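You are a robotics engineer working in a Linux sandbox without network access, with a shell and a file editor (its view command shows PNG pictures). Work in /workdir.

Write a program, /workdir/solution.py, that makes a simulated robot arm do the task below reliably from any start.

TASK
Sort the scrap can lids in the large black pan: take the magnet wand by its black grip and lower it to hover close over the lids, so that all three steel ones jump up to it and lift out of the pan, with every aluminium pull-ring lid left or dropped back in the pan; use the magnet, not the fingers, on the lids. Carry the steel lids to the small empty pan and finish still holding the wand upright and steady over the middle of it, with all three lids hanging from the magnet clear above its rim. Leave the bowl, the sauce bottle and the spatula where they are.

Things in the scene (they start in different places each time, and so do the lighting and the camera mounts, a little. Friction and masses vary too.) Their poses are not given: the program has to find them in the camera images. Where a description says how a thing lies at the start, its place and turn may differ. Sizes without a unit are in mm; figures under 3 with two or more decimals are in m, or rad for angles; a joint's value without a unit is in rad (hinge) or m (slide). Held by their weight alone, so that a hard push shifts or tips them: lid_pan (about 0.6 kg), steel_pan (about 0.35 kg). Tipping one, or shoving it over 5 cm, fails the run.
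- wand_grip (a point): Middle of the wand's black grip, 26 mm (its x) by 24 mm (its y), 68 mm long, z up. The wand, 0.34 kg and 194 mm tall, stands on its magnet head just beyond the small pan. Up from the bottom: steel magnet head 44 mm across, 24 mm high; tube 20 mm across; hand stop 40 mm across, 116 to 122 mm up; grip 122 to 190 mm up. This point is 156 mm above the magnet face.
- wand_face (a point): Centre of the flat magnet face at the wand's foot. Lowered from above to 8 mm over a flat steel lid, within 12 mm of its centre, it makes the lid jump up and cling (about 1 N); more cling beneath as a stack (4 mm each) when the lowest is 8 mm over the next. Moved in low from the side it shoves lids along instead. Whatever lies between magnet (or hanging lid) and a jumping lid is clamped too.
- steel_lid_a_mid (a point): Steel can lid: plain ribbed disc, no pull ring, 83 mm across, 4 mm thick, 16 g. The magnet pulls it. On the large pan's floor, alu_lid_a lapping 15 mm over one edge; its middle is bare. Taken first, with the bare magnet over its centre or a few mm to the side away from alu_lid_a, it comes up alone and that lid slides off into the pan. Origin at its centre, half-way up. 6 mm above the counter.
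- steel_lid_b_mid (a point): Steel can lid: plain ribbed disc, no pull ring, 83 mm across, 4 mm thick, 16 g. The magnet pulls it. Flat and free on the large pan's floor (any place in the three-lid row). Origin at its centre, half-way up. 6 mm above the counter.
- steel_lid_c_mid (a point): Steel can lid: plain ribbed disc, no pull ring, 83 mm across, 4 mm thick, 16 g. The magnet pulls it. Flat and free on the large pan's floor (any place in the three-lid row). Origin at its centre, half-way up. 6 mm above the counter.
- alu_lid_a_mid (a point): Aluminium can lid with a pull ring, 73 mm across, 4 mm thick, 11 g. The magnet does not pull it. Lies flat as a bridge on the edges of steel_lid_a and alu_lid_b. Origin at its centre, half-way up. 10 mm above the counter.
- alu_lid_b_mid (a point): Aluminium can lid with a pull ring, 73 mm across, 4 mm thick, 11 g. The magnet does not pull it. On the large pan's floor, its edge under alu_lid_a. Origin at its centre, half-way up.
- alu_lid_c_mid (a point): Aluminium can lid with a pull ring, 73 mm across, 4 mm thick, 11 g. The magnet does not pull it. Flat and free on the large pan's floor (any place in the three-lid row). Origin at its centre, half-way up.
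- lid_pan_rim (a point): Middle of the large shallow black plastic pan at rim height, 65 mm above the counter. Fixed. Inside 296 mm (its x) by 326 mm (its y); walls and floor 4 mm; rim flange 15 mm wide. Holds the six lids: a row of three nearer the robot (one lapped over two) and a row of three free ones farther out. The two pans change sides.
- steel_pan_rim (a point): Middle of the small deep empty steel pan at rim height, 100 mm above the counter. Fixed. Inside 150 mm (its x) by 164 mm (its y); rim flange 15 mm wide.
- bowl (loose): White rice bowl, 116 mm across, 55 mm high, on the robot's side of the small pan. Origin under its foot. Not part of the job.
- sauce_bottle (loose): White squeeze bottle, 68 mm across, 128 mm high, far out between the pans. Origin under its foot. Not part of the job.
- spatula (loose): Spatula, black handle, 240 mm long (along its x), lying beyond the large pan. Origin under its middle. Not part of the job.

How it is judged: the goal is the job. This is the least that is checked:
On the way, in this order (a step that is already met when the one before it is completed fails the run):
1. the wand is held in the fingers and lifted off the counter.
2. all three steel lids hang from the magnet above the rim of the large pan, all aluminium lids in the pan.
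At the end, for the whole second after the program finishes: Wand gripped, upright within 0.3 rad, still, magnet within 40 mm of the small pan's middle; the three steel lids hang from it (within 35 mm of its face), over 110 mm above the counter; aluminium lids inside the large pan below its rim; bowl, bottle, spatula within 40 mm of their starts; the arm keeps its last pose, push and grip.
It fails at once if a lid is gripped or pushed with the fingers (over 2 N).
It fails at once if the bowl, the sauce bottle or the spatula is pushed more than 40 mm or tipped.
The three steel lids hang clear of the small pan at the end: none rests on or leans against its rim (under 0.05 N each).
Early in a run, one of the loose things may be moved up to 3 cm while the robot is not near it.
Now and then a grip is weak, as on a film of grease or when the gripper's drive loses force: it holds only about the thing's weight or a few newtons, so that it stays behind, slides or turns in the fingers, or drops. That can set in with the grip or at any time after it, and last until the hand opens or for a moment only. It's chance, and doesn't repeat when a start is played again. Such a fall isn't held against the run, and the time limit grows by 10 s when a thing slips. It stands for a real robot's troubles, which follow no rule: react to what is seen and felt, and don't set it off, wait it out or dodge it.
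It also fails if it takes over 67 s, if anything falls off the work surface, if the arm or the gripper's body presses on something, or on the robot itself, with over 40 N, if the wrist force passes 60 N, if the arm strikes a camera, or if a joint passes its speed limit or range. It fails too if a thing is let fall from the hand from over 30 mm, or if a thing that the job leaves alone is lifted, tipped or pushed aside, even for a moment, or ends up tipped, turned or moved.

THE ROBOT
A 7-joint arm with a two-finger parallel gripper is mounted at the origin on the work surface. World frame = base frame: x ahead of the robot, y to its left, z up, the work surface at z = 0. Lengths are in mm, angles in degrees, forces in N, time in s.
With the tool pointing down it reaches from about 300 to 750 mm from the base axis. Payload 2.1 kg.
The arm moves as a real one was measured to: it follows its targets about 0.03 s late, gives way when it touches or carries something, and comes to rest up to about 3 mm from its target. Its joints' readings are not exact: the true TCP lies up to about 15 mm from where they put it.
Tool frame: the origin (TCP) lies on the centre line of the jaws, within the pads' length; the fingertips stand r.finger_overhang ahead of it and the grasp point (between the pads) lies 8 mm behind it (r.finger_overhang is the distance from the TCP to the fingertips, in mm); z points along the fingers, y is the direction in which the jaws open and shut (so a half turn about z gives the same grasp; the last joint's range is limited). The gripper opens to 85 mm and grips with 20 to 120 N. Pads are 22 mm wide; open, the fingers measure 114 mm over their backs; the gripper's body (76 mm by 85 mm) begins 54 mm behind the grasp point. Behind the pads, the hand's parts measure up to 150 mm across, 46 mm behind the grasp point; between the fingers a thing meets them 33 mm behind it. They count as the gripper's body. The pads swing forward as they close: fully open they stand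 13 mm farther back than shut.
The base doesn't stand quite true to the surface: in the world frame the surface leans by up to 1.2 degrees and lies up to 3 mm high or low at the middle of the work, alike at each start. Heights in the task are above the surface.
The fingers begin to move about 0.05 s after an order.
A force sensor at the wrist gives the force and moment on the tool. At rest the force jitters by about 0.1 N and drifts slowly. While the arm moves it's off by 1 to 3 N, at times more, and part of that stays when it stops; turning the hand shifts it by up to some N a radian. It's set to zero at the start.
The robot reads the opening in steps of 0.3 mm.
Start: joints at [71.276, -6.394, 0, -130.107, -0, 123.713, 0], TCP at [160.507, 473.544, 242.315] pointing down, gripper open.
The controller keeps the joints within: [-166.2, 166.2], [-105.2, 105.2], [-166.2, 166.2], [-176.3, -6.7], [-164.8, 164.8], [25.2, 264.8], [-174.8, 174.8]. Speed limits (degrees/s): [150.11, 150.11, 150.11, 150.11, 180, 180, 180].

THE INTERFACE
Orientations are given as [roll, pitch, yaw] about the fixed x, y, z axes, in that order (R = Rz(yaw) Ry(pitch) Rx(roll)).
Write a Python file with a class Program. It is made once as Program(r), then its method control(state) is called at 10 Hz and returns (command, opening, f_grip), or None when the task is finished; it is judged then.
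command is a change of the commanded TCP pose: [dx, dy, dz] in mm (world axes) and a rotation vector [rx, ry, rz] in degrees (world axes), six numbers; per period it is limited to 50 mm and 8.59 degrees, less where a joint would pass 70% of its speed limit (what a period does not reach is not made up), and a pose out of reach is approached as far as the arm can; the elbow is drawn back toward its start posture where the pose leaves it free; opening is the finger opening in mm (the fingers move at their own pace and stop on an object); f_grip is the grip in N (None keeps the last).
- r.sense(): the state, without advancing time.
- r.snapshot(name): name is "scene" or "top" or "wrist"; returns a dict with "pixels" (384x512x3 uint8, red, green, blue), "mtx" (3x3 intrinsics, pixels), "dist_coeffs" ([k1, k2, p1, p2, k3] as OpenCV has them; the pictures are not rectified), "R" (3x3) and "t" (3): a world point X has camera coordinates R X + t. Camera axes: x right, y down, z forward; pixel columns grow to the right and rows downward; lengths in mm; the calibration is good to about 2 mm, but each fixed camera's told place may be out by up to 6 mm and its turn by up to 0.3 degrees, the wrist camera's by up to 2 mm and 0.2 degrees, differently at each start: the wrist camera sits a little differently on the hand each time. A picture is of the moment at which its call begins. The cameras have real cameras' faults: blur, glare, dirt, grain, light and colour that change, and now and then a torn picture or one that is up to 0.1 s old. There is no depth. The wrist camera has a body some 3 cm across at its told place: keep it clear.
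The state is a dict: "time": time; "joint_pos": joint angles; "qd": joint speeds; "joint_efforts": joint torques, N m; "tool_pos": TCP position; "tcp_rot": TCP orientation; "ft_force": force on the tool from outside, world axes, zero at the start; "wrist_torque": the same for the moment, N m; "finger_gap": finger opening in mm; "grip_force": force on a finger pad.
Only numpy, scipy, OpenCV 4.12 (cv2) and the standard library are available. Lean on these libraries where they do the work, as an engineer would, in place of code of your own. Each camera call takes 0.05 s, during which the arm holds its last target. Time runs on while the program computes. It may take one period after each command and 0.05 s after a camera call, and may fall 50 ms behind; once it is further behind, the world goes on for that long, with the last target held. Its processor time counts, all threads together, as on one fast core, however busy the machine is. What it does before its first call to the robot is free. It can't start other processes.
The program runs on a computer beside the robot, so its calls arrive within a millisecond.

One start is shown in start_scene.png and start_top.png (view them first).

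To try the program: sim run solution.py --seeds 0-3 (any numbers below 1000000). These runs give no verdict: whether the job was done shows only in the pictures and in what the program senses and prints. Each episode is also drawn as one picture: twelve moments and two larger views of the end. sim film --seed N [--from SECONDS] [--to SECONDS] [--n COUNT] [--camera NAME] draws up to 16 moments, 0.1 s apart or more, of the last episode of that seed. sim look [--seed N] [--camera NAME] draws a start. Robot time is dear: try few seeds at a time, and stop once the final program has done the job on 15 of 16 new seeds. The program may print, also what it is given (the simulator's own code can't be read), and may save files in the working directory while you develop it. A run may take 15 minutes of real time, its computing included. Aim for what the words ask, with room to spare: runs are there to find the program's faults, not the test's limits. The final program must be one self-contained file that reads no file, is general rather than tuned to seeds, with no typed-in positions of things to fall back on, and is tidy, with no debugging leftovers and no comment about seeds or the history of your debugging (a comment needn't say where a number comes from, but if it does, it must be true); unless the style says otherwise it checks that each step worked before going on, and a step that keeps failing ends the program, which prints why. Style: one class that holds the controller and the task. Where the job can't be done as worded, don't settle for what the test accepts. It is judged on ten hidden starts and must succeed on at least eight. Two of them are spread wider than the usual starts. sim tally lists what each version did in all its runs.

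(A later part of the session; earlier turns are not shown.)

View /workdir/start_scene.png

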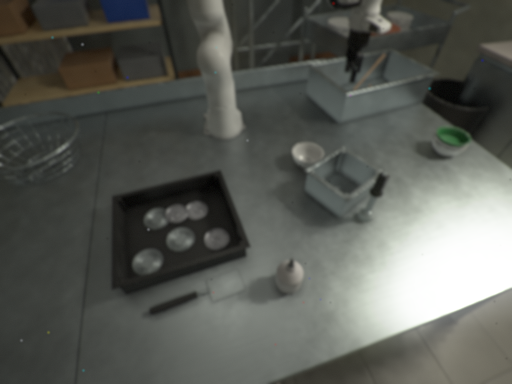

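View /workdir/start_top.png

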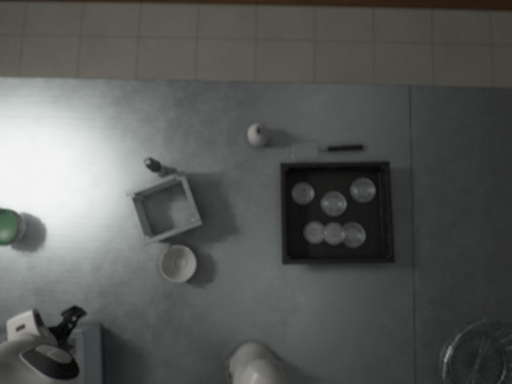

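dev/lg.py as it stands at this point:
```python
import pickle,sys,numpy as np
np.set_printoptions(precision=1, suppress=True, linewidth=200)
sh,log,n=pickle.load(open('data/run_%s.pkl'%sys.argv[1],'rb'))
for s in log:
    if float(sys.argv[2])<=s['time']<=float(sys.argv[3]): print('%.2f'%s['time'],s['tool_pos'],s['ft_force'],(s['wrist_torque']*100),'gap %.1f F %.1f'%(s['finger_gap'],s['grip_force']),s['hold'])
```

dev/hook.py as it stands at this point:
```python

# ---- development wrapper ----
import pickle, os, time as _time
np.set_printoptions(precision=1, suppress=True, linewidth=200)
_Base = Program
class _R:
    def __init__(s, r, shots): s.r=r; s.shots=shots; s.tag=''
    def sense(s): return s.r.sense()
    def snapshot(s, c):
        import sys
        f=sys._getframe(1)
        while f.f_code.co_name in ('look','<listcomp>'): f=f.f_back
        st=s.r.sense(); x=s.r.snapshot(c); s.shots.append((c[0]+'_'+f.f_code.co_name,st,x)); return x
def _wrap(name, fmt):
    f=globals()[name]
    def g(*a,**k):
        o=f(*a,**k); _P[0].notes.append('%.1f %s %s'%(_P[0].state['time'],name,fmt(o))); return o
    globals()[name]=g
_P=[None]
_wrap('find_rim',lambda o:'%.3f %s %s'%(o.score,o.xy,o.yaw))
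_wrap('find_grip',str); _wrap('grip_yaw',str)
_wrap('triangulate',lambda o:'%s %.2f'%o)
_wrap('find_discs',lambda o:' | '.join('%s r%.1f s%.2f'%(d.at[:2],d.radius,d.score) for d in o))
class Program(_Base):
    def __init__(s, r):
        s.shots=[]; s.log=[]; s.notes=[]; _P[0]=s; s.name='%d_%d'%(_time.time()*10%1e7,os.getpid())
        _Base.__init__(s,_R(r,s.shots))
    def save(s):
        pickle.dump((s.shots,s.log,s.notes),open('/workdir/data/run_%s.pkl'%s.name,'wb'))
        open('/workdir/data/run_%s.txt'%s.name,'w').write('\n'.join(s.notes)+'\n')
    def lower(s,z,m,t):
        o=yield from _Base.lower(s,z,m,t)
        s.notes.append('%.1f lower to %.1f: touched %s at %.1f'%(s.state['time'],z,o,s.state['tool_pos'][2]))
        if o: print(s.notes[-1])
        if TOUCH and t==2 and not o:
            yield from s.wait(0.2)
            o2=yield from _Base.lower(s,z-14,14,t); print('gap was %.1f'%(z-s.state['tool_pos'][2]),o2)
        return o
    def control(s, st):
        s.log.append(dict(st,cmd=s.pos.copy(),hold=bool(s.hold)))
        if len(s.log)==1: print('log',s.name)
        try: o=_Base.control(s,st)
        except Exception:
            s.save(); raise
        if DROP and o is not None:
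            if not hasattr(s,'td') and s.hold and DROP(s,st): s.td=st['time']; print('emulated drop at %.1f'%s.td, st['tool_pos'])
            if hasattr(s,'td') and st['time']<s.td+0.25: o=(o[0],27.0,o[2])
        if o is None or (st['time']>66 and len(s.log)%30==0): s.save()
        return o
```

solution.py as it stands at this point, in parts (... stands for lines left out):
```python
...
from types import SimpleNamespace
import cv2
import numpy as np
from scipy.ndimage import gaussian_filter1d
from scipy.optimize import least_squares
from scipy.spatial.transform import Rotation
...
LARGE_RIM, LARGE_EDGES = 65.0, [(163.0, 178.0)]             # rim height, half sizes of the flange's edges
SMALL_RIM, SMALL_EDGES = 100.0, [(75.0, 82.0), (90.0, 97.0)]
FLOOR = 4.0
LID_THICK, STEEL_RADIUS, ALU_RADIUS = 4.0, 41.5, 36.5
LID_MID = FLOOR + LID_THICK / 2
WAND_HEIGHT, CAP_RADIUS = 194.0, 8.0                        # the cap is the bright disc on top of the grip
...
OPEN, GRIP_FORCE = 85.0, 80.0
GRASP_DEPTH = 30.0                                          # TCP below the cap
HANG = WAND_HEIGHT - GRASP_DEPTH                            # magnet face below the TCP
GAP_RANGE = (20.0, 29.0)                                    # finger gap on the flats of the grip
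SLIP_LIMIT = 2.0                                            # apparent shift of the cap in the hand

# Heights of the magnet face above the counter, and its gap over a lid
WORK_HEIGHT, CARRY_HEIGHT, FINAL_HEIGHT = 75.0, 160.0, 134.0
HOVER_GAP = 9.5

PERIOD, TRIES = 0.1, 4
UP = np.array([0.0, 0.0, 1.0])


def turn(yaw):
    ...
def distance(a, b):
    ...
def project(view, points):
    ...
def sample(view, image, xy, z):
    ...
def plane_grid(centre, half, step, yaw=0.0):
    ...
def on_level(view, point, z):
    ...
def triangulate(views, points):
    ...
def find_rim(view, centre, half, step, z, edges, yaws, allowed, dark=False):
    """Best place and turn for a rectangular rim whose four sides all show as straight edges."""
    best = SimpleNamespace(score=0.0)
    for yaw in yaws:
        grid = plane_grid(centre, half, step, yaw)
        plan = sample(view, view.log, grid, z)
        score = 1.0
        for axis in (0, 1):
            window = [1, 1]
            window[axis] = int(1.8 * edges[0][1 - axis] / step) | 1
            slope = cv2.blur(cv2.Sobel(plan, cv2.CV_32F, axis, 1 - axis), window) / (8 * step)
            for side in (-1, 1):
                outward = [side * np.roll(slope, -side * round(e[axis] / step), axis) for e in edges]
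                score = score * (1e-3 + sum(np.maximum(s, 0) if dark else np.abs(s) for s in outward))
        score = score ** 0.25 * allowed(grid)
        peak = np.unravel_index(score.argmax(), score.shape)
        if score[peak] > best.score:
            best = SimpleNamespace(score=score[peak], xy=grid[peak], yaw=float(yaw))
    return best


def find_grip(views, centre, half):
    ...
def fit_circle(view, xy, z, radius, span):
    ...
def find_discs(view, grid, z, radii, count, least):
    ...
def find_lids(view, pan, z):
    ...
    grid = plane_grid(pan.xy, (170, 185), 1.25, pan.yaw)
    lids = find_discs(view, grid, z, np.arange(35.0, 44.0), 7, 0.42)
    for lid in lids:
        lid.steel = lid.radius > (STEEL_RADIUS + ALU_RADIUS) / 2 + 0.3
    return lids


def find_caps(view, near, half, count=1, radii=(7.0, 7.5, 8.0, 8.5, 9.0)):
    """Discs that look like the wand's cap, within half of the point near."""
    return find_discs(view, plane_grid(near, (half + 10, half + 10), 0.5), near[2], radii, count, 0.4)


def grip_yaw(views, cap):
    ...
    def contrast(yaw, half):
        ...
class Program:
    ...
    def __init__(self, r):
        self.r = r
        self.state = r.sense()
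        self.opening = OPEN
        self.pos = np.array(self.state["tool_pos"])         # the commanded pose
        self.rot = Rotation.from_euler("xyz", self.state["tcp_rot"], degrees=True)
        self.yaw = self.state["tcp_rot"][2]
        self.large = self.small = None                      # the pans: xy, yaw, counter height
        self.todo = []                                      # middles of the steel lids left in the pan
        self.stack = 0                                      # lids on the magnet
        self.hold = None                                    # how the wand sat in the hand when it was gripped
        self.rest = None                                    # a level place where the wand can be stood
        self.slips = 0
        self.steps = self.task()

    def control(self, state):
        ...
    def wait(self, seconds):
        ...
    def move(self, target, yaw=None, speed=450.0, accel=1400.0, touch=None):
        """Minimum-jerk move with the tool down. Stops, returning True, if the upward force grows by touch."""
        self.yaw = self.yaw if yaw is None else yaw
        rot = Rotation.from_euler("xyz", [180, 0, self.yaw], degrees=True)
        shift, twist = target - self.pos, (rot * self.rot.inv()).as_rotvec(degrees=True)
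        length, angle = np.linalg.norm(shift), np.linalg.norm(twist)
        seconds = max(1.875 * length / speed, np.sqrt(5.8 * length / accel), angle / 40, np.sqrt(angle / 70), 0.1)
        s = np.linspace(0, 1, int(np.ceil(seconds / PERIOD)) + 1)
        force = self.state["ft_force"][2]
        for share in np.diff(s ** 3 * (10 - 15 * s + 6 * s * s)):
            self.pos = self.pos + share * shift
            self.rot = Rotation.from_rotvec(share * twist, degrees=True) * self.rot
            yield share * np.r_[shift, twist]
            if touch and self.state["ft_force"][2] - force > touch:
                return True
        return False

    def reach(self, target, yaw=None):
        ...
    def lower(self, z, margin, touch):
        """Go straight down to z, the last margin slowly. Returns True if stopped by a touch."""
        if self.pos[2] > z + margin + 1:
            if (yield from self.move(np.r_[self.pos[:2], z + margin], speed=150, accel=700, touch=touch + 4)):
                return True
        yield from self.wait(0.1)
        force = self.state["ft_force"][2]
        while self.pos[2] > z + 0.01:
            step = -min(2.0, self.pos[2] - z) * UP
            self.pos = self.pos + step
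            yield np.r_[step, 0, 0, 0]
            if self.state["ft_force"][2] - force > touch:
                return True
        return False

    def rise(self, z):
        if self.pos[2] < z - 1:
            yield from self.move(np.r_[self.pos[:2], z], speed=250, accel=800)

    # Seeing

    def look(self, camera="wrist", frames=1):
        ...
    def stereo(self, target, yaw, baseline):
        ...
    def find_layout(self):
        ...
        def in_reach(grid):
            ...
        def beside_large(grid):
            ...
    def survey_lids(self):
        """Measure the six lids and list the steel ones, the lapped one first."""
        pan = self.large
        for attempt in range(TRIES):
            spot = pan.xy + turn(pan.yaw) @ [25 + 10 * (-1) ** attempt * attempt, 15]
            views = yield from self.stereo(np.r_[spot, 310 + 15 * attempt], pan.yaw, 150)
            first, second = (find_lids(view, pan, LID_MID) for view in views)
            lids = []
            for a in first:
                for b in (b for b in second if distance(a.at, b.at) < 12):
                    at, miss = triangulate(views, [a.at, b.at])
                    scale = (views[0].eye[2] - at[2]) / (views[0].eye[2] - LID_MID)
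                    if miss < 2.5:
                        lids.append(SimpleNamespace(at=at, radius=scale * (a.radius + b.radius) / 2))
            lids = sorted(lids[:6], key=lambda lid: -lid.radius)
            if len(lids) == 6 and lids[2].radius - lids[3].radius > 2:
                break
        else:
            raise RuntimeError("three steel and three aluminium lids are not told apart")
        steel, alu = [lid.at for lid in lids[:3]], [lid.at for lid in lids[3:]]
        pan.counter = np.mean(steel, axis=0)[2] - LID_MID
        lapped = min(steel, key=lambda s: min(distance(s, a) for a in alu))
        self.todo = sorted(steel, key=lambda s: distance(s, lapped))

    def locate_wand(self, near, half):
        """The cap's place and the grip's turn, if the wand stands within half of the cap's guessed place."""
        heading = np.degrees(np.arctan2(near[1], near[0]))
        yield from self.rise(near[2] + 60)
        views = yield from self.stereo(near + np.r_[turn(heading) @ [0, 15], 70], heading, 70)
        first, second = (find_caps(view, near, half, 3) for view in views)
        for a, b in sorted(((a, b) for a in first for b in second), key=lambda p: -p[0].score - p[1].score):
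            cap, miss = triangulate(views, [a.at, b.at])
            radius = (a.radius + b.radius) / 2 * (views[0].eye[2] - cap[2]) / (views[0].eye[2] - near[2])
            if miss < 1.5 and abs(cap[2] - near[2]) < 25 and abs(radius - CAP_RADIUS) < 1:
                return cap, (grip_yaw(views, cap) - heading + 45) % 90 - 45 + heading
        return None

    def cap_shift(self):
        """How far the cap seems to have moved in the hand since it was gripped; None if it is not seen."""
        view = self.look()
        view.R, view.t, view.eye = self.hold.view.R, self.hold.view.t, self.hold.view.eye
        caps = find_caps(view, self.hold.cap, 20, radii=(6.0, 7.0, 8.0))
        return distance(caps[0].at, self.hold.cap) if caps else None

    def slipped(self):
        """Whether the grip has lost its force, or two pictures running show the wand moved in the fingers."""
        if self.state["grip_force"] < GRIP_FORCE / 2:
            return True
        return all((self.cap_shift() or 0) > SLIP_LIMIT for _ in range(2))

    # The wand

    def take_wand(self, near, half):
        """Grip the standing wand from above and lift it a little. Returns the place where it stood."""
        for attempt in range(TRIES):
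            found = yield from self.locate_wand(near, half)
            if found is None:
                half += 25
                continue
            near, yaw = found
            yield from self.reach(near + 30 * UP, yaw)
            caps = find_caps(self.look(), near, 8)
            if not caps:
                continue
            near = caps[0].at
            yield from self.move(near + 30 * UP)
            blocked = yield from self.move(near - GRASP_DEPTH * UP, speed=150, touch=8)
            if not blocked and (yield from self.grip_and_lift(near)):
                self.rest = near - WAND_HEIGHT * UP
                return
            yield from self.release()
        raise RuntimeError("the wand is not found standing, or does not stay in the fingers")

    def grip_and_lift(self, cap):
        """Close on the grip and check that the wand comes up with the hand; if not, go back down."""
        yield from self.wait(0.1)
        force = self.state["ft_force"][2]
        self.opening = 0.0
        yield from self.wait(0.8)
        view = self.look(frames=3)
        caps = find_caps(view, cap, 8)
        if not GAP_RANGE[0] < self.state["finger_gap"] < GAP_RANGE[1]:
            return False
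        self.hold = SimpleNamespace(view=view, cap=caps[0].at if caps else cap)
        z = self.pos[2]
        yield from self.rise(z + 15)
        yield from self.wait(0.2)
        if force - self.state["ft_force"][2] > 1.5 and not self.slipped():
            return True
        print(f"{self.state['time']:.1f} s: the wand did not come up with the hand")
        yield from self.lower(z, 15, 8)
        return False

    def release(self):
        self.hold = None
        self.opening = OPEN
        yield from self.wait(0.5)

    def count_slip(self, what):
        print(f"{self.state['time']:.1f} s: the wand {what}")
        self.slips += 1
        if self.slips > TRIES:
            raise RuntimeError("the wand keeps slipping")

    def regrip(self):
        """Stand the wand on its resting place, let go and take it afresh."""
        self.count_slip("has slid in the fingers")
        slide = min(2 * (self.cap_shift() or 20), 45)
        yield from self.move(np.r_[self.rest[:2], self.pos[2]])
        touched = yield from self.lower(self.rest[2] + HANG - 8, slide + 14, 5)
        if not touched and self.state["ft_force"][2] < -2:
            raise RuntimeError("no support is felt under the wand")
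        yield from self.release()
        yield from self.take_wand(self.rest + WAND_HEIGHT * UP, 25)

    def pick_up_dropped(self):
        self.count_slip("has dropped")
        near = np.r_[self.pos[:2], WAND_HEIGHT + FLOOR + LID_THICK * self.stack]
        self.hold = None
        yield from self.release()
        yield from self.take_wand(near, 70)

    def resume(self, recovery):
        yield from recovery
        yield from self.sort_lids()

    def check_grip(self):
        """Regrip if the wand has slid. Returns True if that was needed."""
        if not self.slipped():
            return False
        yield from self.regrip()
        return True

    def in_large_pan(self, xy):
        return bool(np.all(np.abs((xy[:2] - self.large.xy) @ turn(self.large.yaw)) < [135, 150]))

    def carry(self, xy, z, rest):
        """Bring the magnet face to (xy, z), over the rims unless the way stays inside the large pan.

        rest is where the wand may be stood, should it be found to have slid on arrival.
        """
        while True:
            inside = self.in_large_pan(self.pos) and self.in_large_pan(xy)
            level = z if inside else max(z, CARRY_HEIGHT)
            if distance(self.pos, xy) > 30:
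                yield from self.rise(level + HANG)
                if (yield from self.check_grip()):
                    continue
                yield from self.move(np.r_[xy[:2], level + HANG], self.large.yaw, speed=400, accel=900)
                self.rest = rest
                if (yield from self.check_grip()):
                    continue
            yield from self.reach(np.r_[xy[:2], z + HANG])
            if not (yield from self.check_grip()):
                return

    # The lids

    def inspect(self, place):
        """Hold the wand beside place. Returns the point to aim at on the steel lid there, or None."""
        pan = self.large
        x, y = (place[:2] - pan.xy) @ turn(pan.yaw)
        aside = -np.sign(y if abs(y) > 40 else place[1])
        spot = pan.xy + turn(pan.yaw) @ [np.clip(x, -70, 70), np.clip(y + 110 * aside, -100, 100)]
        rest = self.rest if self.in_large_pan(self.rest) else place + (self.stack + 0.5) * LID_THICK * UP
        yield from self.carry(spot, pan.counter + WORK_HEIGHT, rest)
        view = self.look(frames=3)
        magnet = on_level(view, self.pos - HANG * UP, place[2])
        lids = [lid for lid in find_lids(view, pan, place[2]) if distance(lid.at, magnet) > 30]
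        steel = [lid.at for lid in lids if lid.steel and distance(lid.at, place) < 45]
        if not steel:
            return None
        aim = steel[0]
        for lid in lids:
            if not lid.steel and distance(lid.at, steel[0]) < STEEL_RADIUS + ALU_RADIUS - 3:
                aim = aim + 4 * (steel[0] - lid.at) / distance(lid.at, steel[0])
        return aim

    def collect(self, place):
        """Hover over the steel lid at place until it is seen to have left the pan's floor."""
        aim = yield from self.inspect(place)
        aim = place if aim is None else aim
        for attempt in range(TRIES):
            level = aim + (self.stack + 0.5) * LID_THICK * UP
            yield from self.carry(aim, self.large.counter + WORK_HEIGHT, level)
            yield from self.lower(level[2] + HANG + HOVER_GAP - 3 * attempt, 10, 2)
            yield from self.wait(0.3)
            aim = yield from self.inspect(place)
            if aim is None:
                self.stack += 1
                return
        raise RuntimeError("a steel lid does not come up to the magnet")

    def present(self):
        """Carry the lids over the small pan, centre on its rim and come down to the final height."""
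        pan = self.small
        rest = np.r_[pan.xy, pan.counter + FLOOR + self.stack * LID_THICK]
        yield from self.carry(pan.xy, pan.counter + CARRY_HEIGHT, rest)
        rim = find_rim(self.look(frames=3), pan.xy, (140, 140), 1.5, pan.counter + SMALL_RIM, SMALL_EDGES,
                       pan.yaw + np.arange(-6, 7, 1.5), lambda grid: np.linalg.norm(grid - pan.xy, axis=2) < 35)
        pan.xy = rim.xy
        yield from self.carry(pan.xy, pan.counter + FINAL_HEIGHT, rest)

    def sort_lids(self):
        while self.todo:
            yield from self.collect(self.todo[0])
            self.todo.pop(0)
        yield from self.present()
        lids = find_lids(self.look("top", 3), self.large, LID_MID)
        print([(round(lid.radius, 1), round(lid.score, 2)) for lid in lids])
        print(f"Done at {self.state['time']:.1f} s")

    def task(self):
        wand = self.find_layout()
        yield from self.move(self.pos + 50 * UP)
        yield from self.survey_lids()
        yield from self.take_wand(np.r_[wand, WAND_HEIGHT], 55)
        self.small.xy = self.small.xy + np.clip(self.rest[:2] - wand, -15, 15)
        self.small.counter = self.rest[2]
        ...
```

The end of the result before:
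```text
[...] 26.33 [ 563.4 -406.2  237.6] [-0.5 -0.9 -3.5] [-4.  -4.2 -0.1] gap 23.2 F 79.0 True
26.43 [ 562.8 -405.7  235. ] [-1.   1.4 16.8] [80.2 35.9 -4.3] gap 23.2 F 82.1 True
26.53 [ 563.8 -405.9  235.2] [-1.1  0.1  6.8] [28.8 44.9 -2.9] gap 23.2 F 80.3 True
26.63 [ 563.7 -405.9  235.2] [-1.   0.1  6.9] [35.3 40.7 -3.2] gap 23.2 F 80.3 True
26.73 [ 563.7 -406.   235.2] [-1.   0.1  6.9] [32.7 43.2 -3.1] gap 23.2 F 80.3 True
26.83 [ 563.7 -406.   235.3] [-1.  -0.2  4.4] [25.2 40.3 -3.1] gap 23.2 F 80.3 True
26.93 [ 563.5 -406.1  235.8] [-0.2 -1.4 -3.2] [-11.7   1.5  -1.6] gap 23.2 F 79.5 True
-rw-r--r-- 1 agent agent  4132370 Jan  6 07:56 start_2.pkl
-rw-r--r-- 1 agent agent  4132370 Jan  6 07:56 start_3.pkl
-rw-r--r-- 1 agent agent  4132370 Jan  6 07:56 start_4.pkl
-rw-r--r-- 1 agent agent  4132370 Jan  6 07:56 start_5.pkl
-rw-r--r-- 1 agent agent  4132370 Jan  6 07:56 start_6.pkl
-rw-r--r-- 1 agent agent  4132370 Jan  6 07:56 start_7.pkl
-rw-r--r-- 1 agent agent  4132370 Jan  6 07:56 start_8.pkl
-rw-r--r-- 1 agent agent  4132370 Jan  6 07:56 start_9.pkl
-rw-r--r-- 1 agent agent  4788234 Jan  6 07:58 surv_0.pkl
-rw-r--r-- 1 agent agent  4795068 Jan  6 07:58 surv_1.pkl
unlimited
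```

```bash
cd /workdir; sim film --seed 7 --from 20 --to 29 --n 16 --camera wrist; grep -E "^(1[7-9]|2[0-9]|3[0-2])\." data/run_2229344_13971.txt | grep -v "r[78]\.[0-9] s"; head -4 data/run_2229344_13971.txt
```

```text
picture: /workdir/pics/part_0_7.png
17.7 find_discs [ 423.3 -291.8] r37.4 s0.67 | [ 537.3 -298.8] r36.4 s0.59 | [ 423.1 -355.5] r42.1 s0.59 | [ 421.7 -228. ] r36.6 s0.56 | [ 567.3 -405.3] r42.9 s0.52 | [ 604.7 -220.3] r38.2 s0.46
20.6 lower to 184.8: touched False at 183.9
22.9 find_discs [ 537.4 -298.7] r37.0 s0.60 | [ 567.2 -405.8] r43.0 s0.52 | [ 605.4 -218.3] r37.8 s0.46 | [ 420.5 -227.8] r35.4 s0.45 | [ 422.7 -282.5] r36.9 s0.45
24.6 find_discs [ 563.4 -406.4] r42.2 s0.78 | [ 572.7 -199.7] r41.5 s0.76 | [ 535.4 -298.9] r37.3 s0.43 | [ 419.1 -281.9] r37.6 s0.43
26.4 lower to 188.0: touched True at 235.0
28.3 find_discs [ 566.1 -421.6] r42.2 s0.79 | [ 572.8 -199.6] r41.5 s0.76 | [ 418.9 -281.9] r37.6 s0.42 | [ 535.1 -298.9] r37.0 s0.42
31.4 lower to 185.0: touched False at 183.7
0.0 find_rim 0.035 [ 489.6 -294.9] -3.0
0.0 find_rim 0.061 [484.1 131.6] 15.0
0.0 find_grip [617.1 153.6]
6.0 find_discs [ 537.7 -299.1] r37.3 s0.83 | [ 566.  -406.6] r42.4 s0.80 | [ 575.6 -198.6] r42.1 s0.79 | [ 421.8 -293. ] r37.4 s0.73 | [ 421.7 -228.8] r36.8 s0.69 | [ 422.5 -356.4] r42.3 s0.58
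```

View /workdir/pics/part_0_7.png

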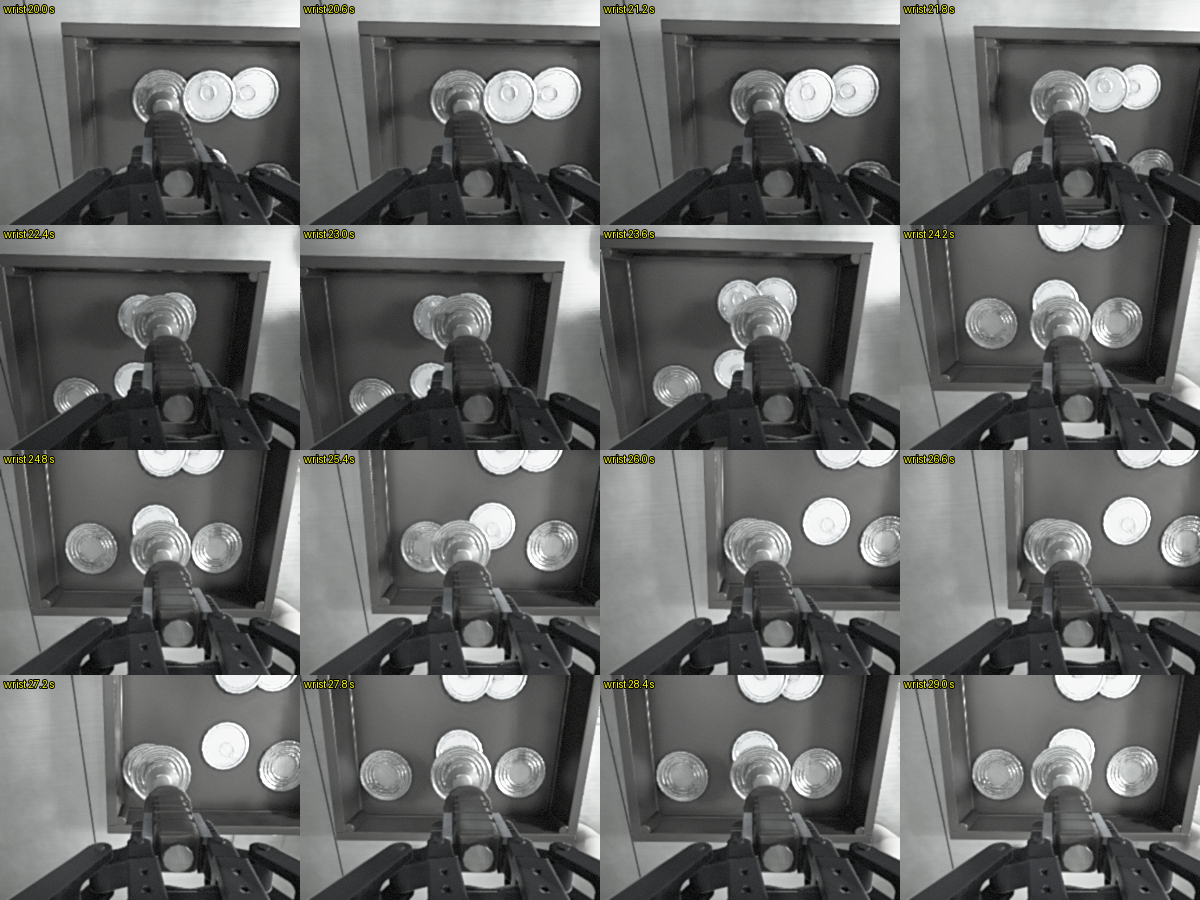

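```bash
cd /workdir; sim film --seed 7 --from 25.0 --to 26.6 --n 16 --camera wrist; sim film --seed 7 --from 25.2 --to 26.6 --n 4 --camera scene; python3 dev/lg.py 2229344_13971 24.4 25.6; python3 - <<'E'
import pickle,cv2,numpy as np
sh,log,n=pickle.load(open('data/run_2229344_13971.pkl','rb'))
ims=[(s[1]['time'],s[2]['pixels'][:,:,::-1]) for s in sh if 24.5<s[1]['time']<31]
print([round(t,2) for t,_ in ims])
sel=[i for t,i in ims if 25.7<t<27.6 or 29.3<t<30.2][:6]
sel=[cv2.resize(cv2.normalize(np.sqrt(i[60:300,130:370].astype(float)),None,0,255,cv2.NORM_MINMAX).astype(np.uint8),None,fx=2.5,fy=2.5,interpolation=cv2.INTER_CUBIC) for i in sel]
while len(sel)<6: sel.append(sel[0]*0)
cv2.imwrite('pics/m.png',np.vstack([np.hstack(sel[:3]),np.hstack(sel[3:])]))
E
```

View /workdir/pics/m.png

```text
picture: /workdir/pics/part_1_7.png
picture: /workdir/pics/part_2_7.png
24.42 [ 560.1 -294.4  237.9] [-0.5 -0.9 -3.8] [-1.5 -0.3 -0.7] gap 23.2 F 79.0 True
24.52 [ 560.1 -294.4  237.9] [-0.5 -1.2 -3.8] [-3.8 -1.3 -0.6] gap 23.2 F 79.0 True
24.62 [ 560.1 -294.3  237.9] [-0.5 -1.1 -3.8] [-4.8 -3.   0.4] gap 23.2 F 79.0 True
25.03 [ 559.9 -294.7  237.9] [-0.7 -1.  -4. ] [-0.7 -4.2 -0.4] gap 23.2 F 79.0 True
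25.13 [ 559.4 -298.1  238.3] [-0.6  0.5 -3.9] [17.  -1.4 -0.4] gap 23.2 F 79.0 True
25.23 [ 559.3 -309.7  238.9] [-0.1  0.9 -3.1] [26.3 -4.1 -0.8] gap 23.2 F 79.0 True
25.33 [ 559.3 -331.1  238.4] [-0.   0.9 -4.1] [10.  -3.7 -0.8] gap 23.2 F 79.0 True
25.43 [ 559.3 -356.3  237.4] [-0.1 -1.8 -4. ] [-8.6 -1.  -0.7] gap 23.2 F 79.0 True
25.53 [ 560.2 -378.9  237. ] [-0.5 -1.4 -3.1] [ 1.2  1.  -1.9] gap 23.2 F 79.0 True
[24.62, 24.67, 24.72, 24.77, 24.88, 25.83, 26.18, 27.03, 27.98, 28.33, 28.38, 28.43, 28.48, 28.6, 29.65, 30.0]
```

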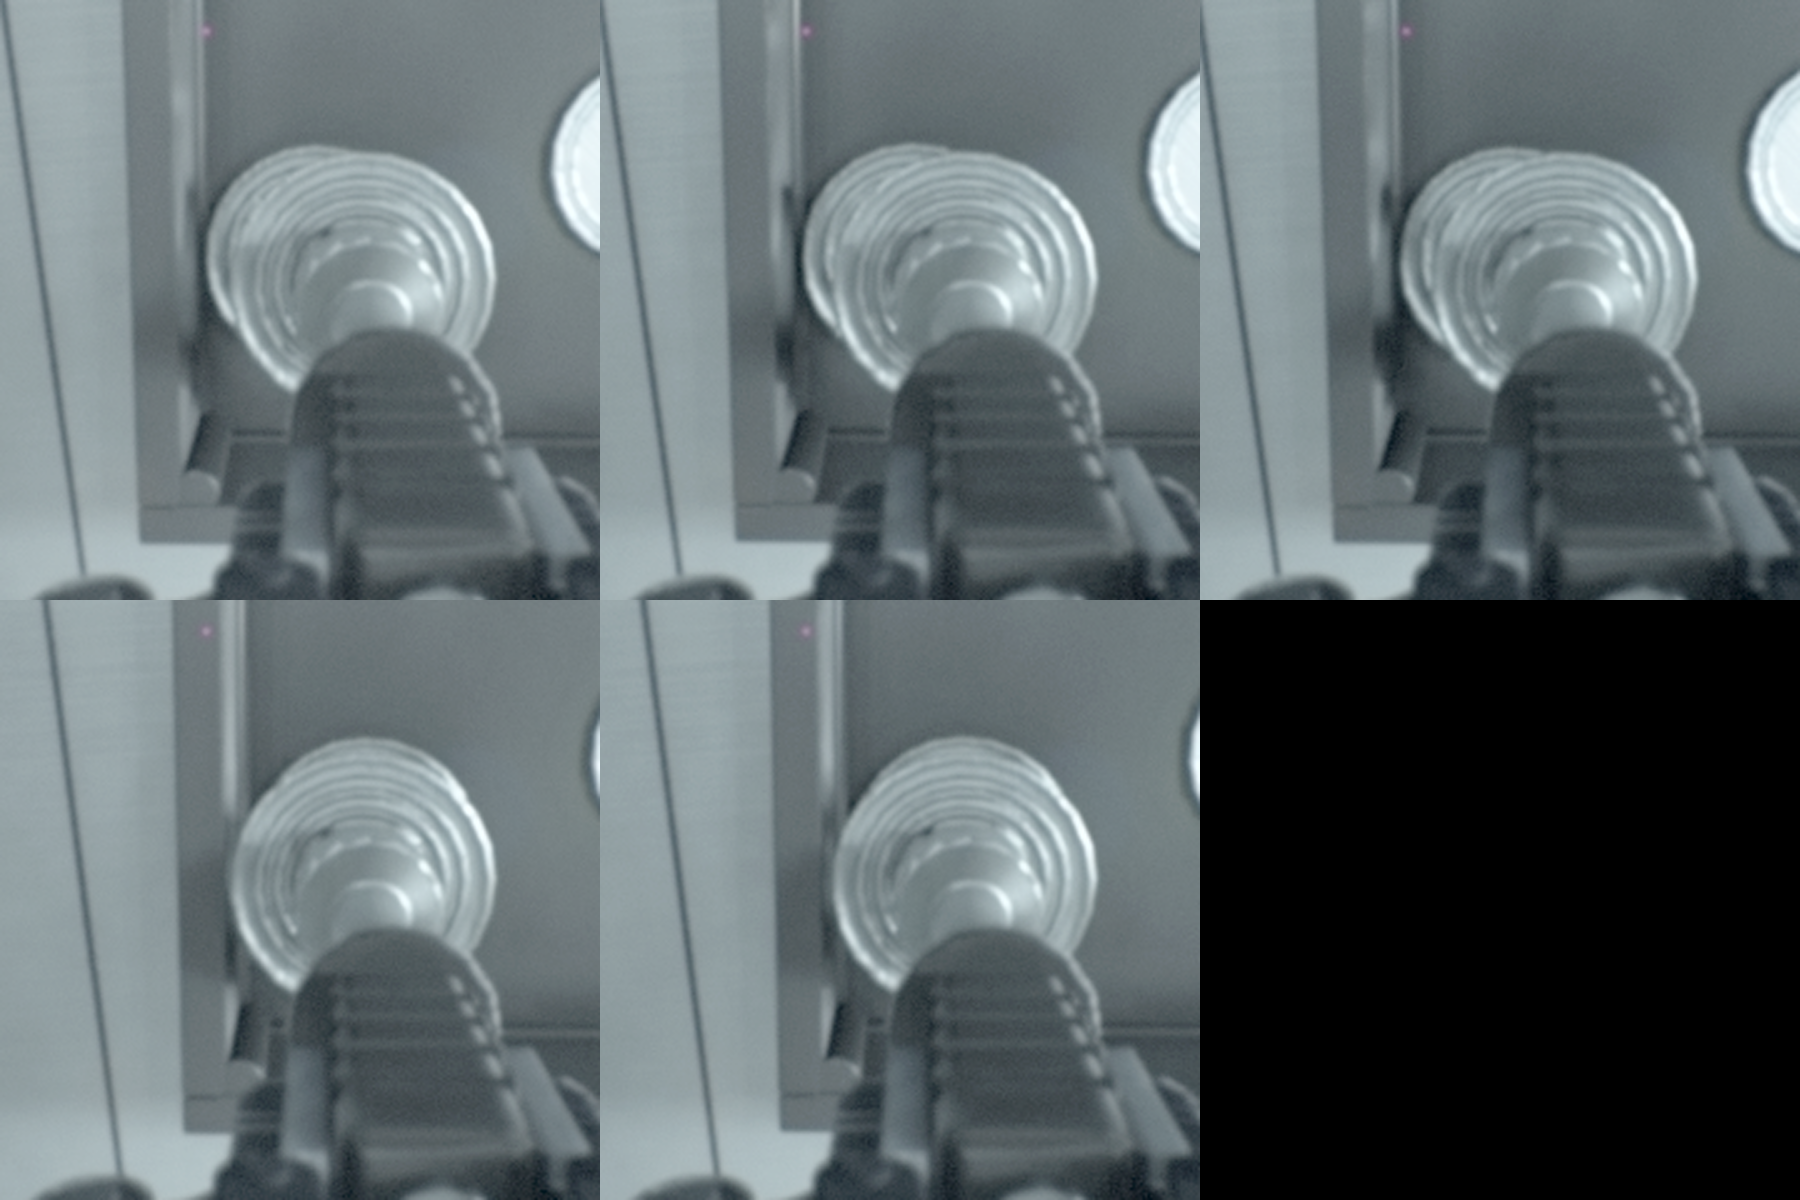

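View /workdir/pics/part_2_7.png

View /workdir/pics/part_1_7.png

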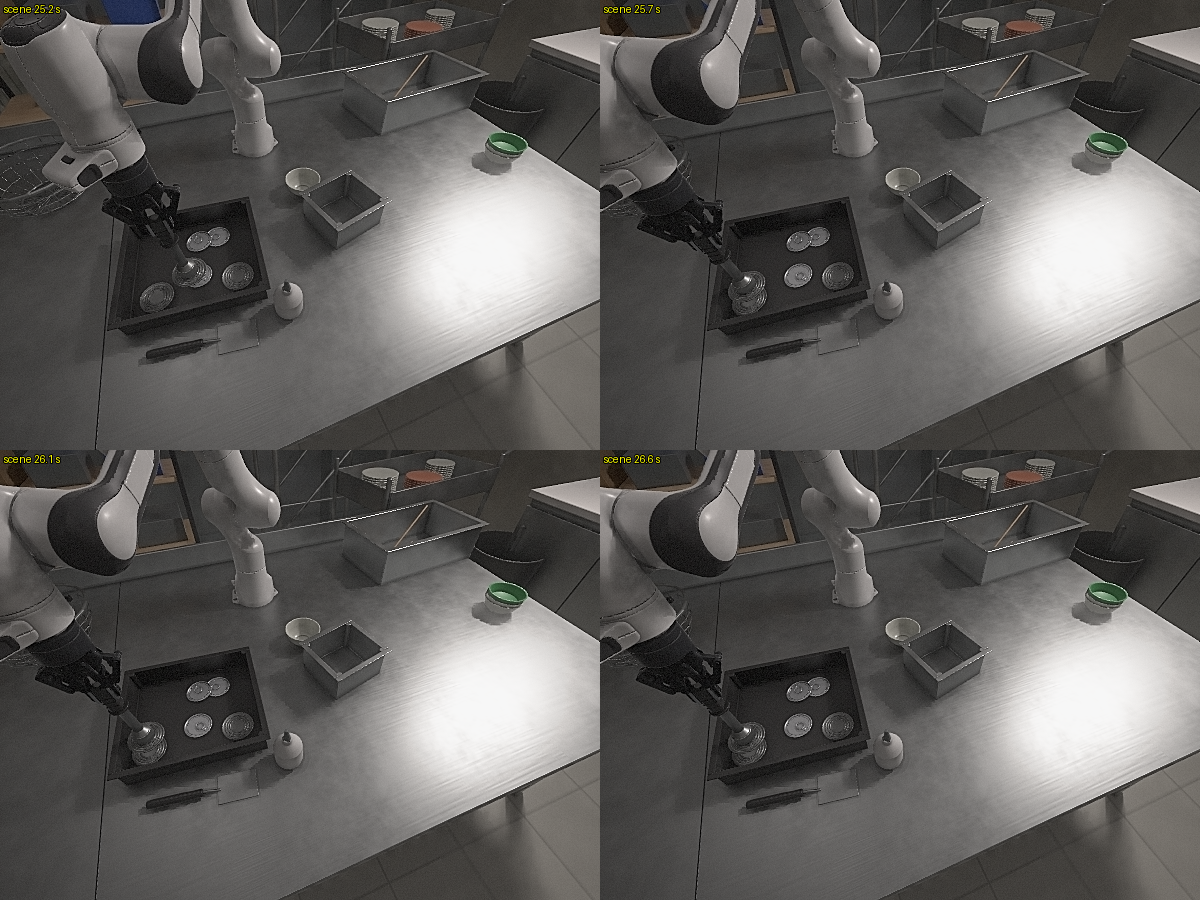

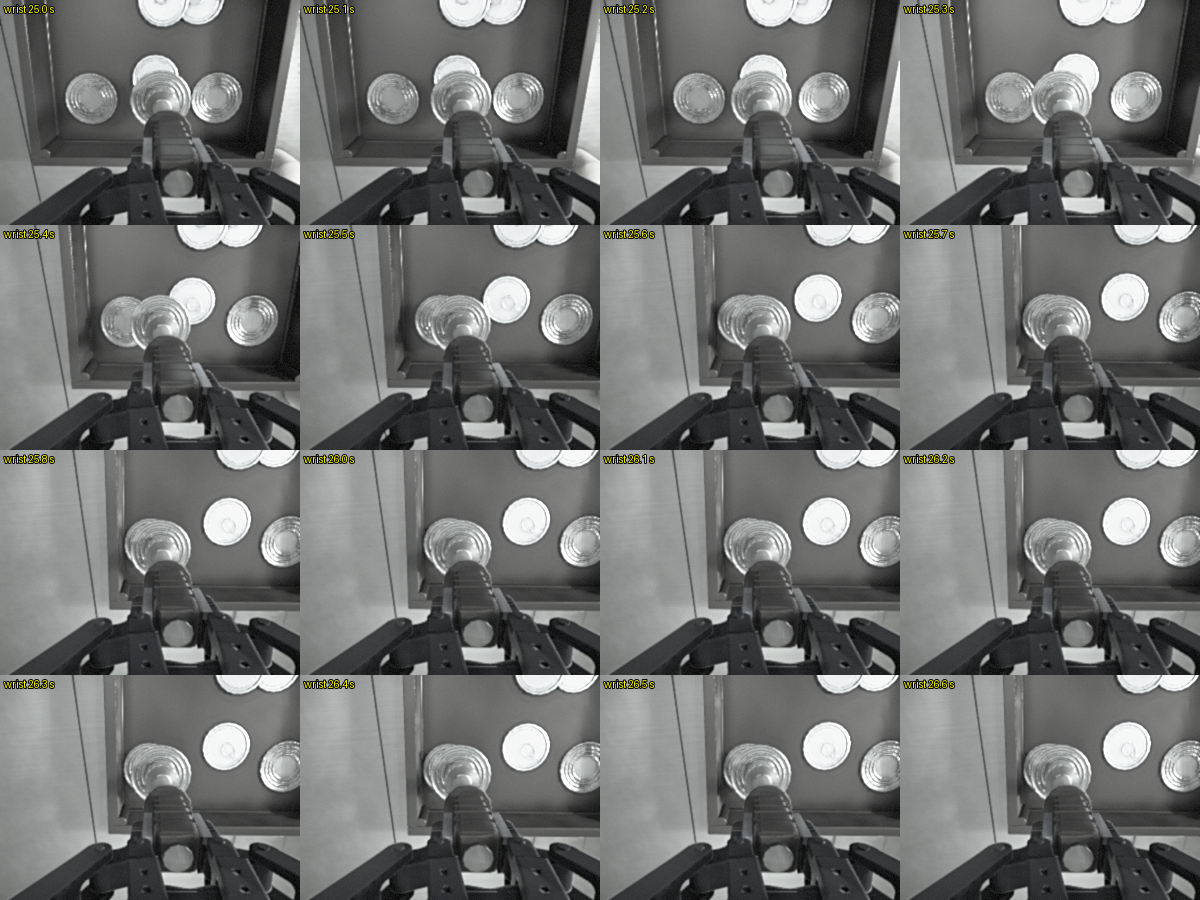

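```bash
cd /workdir; python3 - <<'E'
s=open('solution.py').read()
def rep(a,b,cnt=1):
    global s
    assert s.count(a)>=1,a
    s=s.replace(a,b)
def between(a,b,new):
    global s
    i=s.index(a); j=s.index(b,i) if b else len(s)
    s=s[:i]+new+s[j:]
rep("75.0, 160.0, 134.0","125.0, 160.0, 134.0")
rep('''def find_caps(''','''def aim_point(steel, alu):
    """The middle of a steel lid, moved a little away from any aluminium lid that laps it."""
    lapping = [a for a in alu if distance(a, steel) < STEEL_RADIUS + ALU_RADIUS - 3]
    return steel + sum(4 * np.r_[(steel - a)[:2], 0] / distance(a, steel) for a in lapping)


def find_caps(''')
between("        self.large = self.small = None","    # Motion",'''        self.command = np.zeros(6)
        self.large = self.small = None                      # the pans: xy, yaw, counter height
        self.todo = []                                      # the steel lids left in the large pan
        self.hold = None                                    # how the wand sat in the hand when it was gripped
        self.rests = []                                     # level places for the magnet face, should it slip
        self.slips = 0
        self.steps = self.task()

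    def control(self, state):
        self.state = state
        if self.hold:
            if state["finger_gap"] < GAP_RANGE[0]:
                self.steps = self.resume(self.pick_up_dropped())
            elif self.hold.trusted and state["grip_force"] < GRIP_FORCE / 2:
                self.steps = self.resume(self.regrip())
        try:
            self.command = next(self.steps, None)
        except RuntimeError as reason:
            print(f"Stopped at {state['time']:.1f} s: {reason}")
            return None
        if self.command is None:
            return None
        self.pos = self.pos + self.command[:3]
        self.rot = Rotation.from_rotvec(self.command[3:], degrees=True) * self.rot
        return self.command, self.opening, GRIP_FORCE

    @property
    def stack(self):
        """Height of the lids hanging under the magnet."""
        return LID_THICK * (3 - len(self.todo))

''')
rep('''            self.pos = self.pos + share * shift
            self.rot = Rotation.from_rotvec(share * twist, degrees=True) * self.rot
''','')
rep('''            step = -min(2.0, self.pos[2] - z) * UP
            self.pos = self.pos + step
            yield np.r_[step, 0, 0, 0]
''','''            yield np.array([0, 0, -min(2.0, self.pos[2] - z), 0, 0, 0])
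''')
rep('''    def rise(self, z):''','''    def brake(self):
        while np.linalg.norm(self.command[:3]) > 3:
            yield 0.55 * self.command

    def rise(self, z):''')
rep('''        self.todo = sorted(steel, key=lambda s: distance(s, lapped))
''','''        self.todo = [SimpleNamespace(at=s, aim=aim_point(s, alu), tried=False)
                     for s in sorted(steel, key=lambda s: distance(s, lapped))]
''')
rep('''        yield from self.rise(near[2] + 60)
        views = yield from self.stereo(near + np.r_[turn(heading) @ [0, 15], 70], heading, 70)
        first, second = (find_caps(view, near, half, 3) for view in views)
''','''        height = max(70, 1.5 * half)
        yield from self.rise(near[2] + 60)
        views = yield from self.stereo(near + np.r_[turn(heading) @ [0.3 * (height - 70), 15], height], heading, 70)
        first, second = (find_caps(view, near, half, 5) for view in views)
''')
between("    def slipped","    def in_large_pan",'''    def slipped(self):
        """Whether the grip has lost its force, or two pictures running show the wand moved in the fingers."""
        weak = self.state["grip_force"] < GRIP_FORCE / 2
        return weak or all((self.cap_shift() or 0) > SLIP_LIMIT for _ in range(2))

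    # The wand

    def take_wand(self, near, half):
        """Grip the standing wand, whose cap lies within half of near, from above and lift it a little."""
        for _ in range(TRIES):
            found = yield from self.locate_wand(near, half)
            if found and half > 60:
                found = yield from self.locate_wand(found[0], 20)
            if found is None:
                half = min(half + 40, 150)
                continue
            (near, yaw), half = found, 20
            yield from self.reach(near + 30 * UP, yaw)
            caps = find_caps(self.look(), near, 8)
            if not caps:
                continue
            near = caps[0].at
            self.rests = [near - WAND_HEIGHT * UP]
            yield from self.move(near + 30 * UP)
            blocked = yield from self.move(near - GRASP_DEPTH * UP, speed=150, touch=8)
            if not blocked and (yield from self.grip_and_lift(near)):
                return
            yield from self.release()
        raise RuntimeError("the wand is not found standing, or does not stay in the fingers")

    def weigh(self):
        """The downward force on the tool, averaged over three periods."""
        total = 0.0
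        for _ in range(3):
            yield np.zeros(6)
            total -= self.state["ft_force"][2]
        return total / 3

    def grip_and_lift(self, cap):
        """Close on the grip and check that the wand comes up with the hand; if not, go back down."""
        self.tare = yield from self.weigh()
        self.opening = 0.0
        yield from self.wait(0.7)
        if not GAP_RANGE[0] < self.state["finger_gap"] < GAP_RANGE[1]:
            return False
        view = self.look(frames=3)
        caps = find_caps(view, cap, 8)
        self.hold = SimpleNamespace(view=view, cap=caps[0].at if caps else cap, trusted=False)
        z = self.pos[2]
        yield from self.rise(z + 15)
        weight = (yield from self.weigh()) - self.tare
        if weight > 1.5 and not self.slipped():
            self.hold.trusted = True
            return True
        print(f"{self.state['time']:.1f} s: the wand did not come up firmly (felt {weight:.1f} N)")
        yield from self.lower(z, 15, 6)
        return False

    def release(self):
        self.hold = None
        self.opening = OPEN
        yield from self.wait(0.5)

    def count_slip(self, what):
        print(f"{self.state['time']:.1f} s: the wand {what}")
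        self.slips += 1
        if self.slips > TRIES:
            raise RuntimeError("the wand keeps slipping")

    def regrip(self):
        """Stand the wand on the nearest resting place, let go and take it afresh."""
        self.count_slip("is slipping in the fingers")
        self.hold.trusted = False
        yield from self.brake()
        rest = min(self.rests, key=lambda place: distance(place, self.pos))
        yield from self.move(np.r_[rest[:2], self.pos[2]], speed=300, accel=700)
        slide = min(2 * (self.cap_shift() or 20), 45)
        touched = yield from self.lower(rest[2] + HANG - 6, slide + 14, 4)
        if not touched and (yield from self.weigh()) - self.tare > 2:
            raise RuntimeError("no support is felt under the wand")
        yield from self.release()
        yield from self.take_wand(rest + WAND_HEIGHT * UP, 25)

    def pick_up_dropped(self):
        self.count_slip("has dropped")
        self.hold = None
        near = np.r_[(self.pos - 2 * self.command[:3])[:2], WAND_HEIGHT + FLOOR + self.stack]
        yield from self.brake()
        yield from self.release()
        yield from self.take_wand(near, 110)

    def resume(self, recovery):
        yield from recovery
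        yield from self.sort_lids()

    def check_grip(self):
        """Regrip if the wand has slid. Returns True if that was needed."""
        if not self.slipped():
            return False
        yield from self.regrip()
        return True

''')
between("    def carry(","",'''    def carry(self, xy, z, rest):
        """Bring the magnet face to (xy, z), high over everything unless the way stays inside the large pan.

        rest is a place near the goal where the wand may be stood if it slips.
        """
        while True:
            self.rests = [min(self.rests, key=lambda place: distance(place, self.pos)), rest]
            inside = self.in_large_pan(self.pos) and self.in_large_pan(xy)
            level = HANG + (z if inside else max(z, CARRY_HEIGHT))
            if distance(self.pos, xy) > 30 or self.pos[2] < z + HANG - 5:
                yield from self.rise(level)
                if (yield from self.check_grip()):
                    continue
                yield from self.move(np.r_[xy[:2], level], self.large.yaw, speed=400, accel=900)
            yield from self.reach(np.r_[xy[:2], z + HANG])
            if not (yield from self.check_grip()):
                return

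    # The lids

    def touch_point(self, lid):
        """Where the magnet face would be with the hanging lids resting on this lid."""
        return lid.aim + (LID_THICK / 2 + self.stack) * UP

    def inspect(self, lid):
        """Hold the wand beside a steel lid's place and measure the lid. Returns whether it is there."""
        pan = self.large
        x, y = (lid.at[:2] - pan.xy) @ turn(pan.yaw)
        aside = -np.sign(y if abs(y) > 40 else lid.at[1])
        spot = pan.xy + turn(pan.yaw) @ [np.clip(x, -70, 70), np.clip(y + 120 * aside, -115, 115)]
        yield from self.carry(spot, pan.counter + WORK_HEIGHT, self.touch_point(lid))
        view = self.look(frames=3)
        magnet = on_level(view, self.pos - HANG * UP, lid.at[2])
        seen = [disc for disc in find_lids(view, pan, lid.at[2]) if distance(disc.at, magnet) > 30]
        steel = [disc.at for disc in seen if disc.steel and distance(disc.at, lid.at) < 45]
        if steel:
            lid.at, lid.aim = steel[0], aim_point(steel[0], [disc.at for disc in seen if not disc.steel])
        return bool(steel)

    def collect(self, lid):
        """Hover over a steel lid, lower each time, until it is seen to have left the pan's floor."""
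        for attempt in range(TRIES):
            if not (yield from self.inspect(lid)) and lid.tried:
                return
            yield from self.carry(lid.aim, self.large.counter + WORK_HEIGHT, self.touch_point(lid))
            lid.tried = True
            yield from self.lower(self.touch_point(lid)[2] + HANG + HOVER_GAP - 3 * attempt, 10, 2)
            yield from self.wait(0.3)
        if (yield from self.inspect(lid)):
            raise RuntimeError("a steel lid does not come up to the magnet")

    def present(self):
        """Carry the lids over the small pan, centre on its rim and come down to the final height."""
        pan = self.small
        rest = np.r_[pan.xy, pan.counter + FLOOR + self.stack]
        yield from self.carry(pan.xy, pan.counter + CARRY_HEIGHT, rest)
        rim = find_rim(self.look(frames=3), pan.xy, (140, 140), 1.5, pan.counter + SMALL_RIM, SMALL_EDGES,
                       pan.yaw + np.arange(-6, 7, 1.5), lambda grid: np.linalg.norm(grid - pan.xy, axis=2) < 35)
        pan.xy = rim.xy
        yield from self.carry(pan.xy, pan.counter + FINAL_HEIGHT, rest)

    def sort_lids(self):
        while self.todo:
            yield from self.collect(self.todo[0])
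            self.todo.pop(0)
        yield from self.present()
        lids = find_lids(self.look("top", 3), self.large, LID_MID)
        print([(round(float(lid.radius), 1), round(lid.score, 2)) for lid in lids])
        print(f"Done at {self.state['time']:.1f} s")

    def task(self):
        wand = self.find_layout()
        yield from self.move(self.pos + 50 * UP)
        yield from self.survey_lids()
        yield from self.take_wand(np.r_[wand, WAND_HEIGHT], 55)
        self.small.counter = self.rests[0][2]
        yield from self.sort_lids()
''')
rep("        self.slips = 0\n","        self.tare = 0.0                                     # the force reading with the hand empty\n        self.slips = 0\n")
rep("        self.small.counter = self.rests[0][2]\n","")
rep("            self.rests = [near - WAND_HEIGHT * UP]\n","            self.rests = [near - WAND_HEIGHT * UP]\n            if self.small.counter is None:\n                self.small.counter = near[2] - WAND_HEIGHT\n")
rep("best = SimpleNamespace(score=score[peak], xy=grid[peak], yaw=float(yaw))","best = SimpleNamespace(score=score[peak], xy=grid[peak], yaw=float(yaw), counter=None)")
open('solution.py','w').write(s)
h=open('dev/hook.py').read()
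h=h.replace("""s.shots.append((c[0]+'_'+f.f_code.co_name,st,x))""","""s.shots.append((c[0]+'_'+f.f_code.co_name,st,x))""")
h=h.replace("""        pickle.dump((s.shots,s.log,s.notes),open('/workdir/data/run_%s.pkl'%s.name,'wb'))
""","""        for i in range(0,len(s.shots),60):
            pickle.dump((s.shots[i:i+60],),open('/workdir/data/run_%s_%02d.shots'%(s.name,i//60),'wb'))
        pickle.dump(([],s.log,s.notes),open('/workdir/data/run_%s.pkl'%s.name,'wb'))
""")
h=h.replace("(st['time']>66 and len(s.log)%30==0)","(st['time']>76 and len(s.log)%100==0)")
open('dev/hook.py','w').write(h)
E
cat > dev/mk.sh <<'E'
(cat solution.py dev/hook.py; echo "TOUCH=${3:-False}"; echo "DROP=${2:-None}") > dev/$1.py
E
sh dev/mk.sh t; sim run dev/t.py --seeds 7-14; df -h . | tail -1
```

```text
seed 7: ran (43.58 s, 1.18 s of it while the program computed)
  peaks (forces smoothed over 0.04 s; joint_speed as a share of its limit): {'wrist_N': 6.66, 'joint_speed': 0.38}
  printed:
    log 2231780_22996
    [(37.4, 0.69), (36.6, 0.54), (36.6, 0.52)]
    Done at 42.0 s
seed 8: ran (42.1 s, 1.1 s of it while the program computed)
  peaks (forces smoothed over 0.04 s; joint_speed as a share of its limit): {'wrist_N': 6.73, 'joint_speed': 0.34}
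  printed:
    log 2231779_22995
    [(36.8, 0.69), (37.5, 0.56), (37.4, 0.53)]
    Done at 40.5 s
seed 9: ran (56.58 s, 0.92 s of it while the program computed)
  peaks (forces smoothed over 0.04 s; joint_speed as a share of its limit): {'wrist_N': 6.07, 'joint_speed': 0.42}
  printed:
    log 2231779_22994
    24.0 s: the wand is slipping in the fingers
    28.0 lower to 168.7: touched True at 177.5
    47.5 s: the wand did not come up firmly (felt 3.4 N)
    Stopped at 55.3 s: the wand is not found standing, or does not stay in the fingers
seed 10: ran (44.06 s, 1.16 s of it while the program computed)
  peaks (forces smoothed over 0.04 s; joint_speed as a share of its limit): {'wrist_N': 7.3, 'joint_speed': 0.29}
  printed:
    log 2231779_22998
    [(36.8, 0.68), (37.6, 0.58), (36.9, 0.5)]
    Done at 42.4 s
seed 11: ran (41.97 s, 1.17 s of it while the program computed)
  peaks (forces smoothed over 0.04 s; joint_speed as a share of its limit): {'wrist_N': 6.63, 'joint_speed': 0.35}
  printed:
    log 2232451_7318
    [(38.0, 0.58), (36.5, 0.51), (36.4, 0.46)]
    Done at 40.3 s
seed 12: stopped at 67.00 s: out of time (67.0 s, 1.07 s of it while the program computed)
  peaks (forces smoothed over 0.04 s; joint_speed as a share of its limit): {'wrist_N': 7.03, 'joint_speed': 0.44}
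  printed:
    log 2232459_7347
    24.7 s: the wand is slipping in the fingers
    27.8 lower to 172.0: touched True at 179.7
    37.2 s: the wand is slipping in the fingers
    40.3 lower to 177.1: touched True at 182.7
    49.7 s: the wand is slipping in the fingers
    53.0 lower to 172.0: touched True at 181.3
    65.9 s: the wand is slipping in the fingers
seed 13: stopped at 67.00 s: out of time (67.0 s, 0.88 s of it while the program computed)
  peaks (forces smoothed over 0.04 s; joint_speed as a share of its limit): {'wrist_N': 7.08, 'joint_speed': 0.45}
  printed:
    log 2232484_7854
    24.3 s: the wand is slipping in the fingers
    28.5 lower to 169.9: touched True at 179.1
    36.5 s: the wand is slipping in the fingers
    38.7 lower to 175.2: touched True at 181.0
    49.5 s: the wand is slipping in the fingers
    52.6 lower to 169.9: touched True at 180.7
    60.6 s: the wand is slipping in the fingers
    63.7 lower to 174.7: touched True at 180.6
seed 14: ran (47.04 s, 1.19 s of it while the program computed)
  peaks (forces smoothed over 0.04 s; joint_speed as a share of its limit): {'wrist_N': 7.01, 'joint_speed': 0.28}
  printed:
    log 2232665_12633
    18.7 lower to 183.6: touched True at 228.3
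    [(37.3, 0.64), (36.9, 0.52), (37.5, 0.52)]
    Done at 45.4 s
seed 7 drawn, picture: /workdir/pics/film_30_7.png
seed 8 drawn, picture: /workdir/pics/film_30_8.png
seed 9 drawn, picture: /workdir/pics/film_30_9.png
seed 10 drawn, picture: /workdir/pics/film_30_10.png
seed 11 drawn, picture: /workdir/pics/film_30_11.png
seed 12 drawn, picture: /workdir/pics/film_30_12.png
seed 13 drawn, picture: /workdir/pics/film_30_13.png
seed 14 drawn, picture: /workdir/pics/film_30_14.png
8 run
/dev/vda        252G  3.0G   79G   4% /
```

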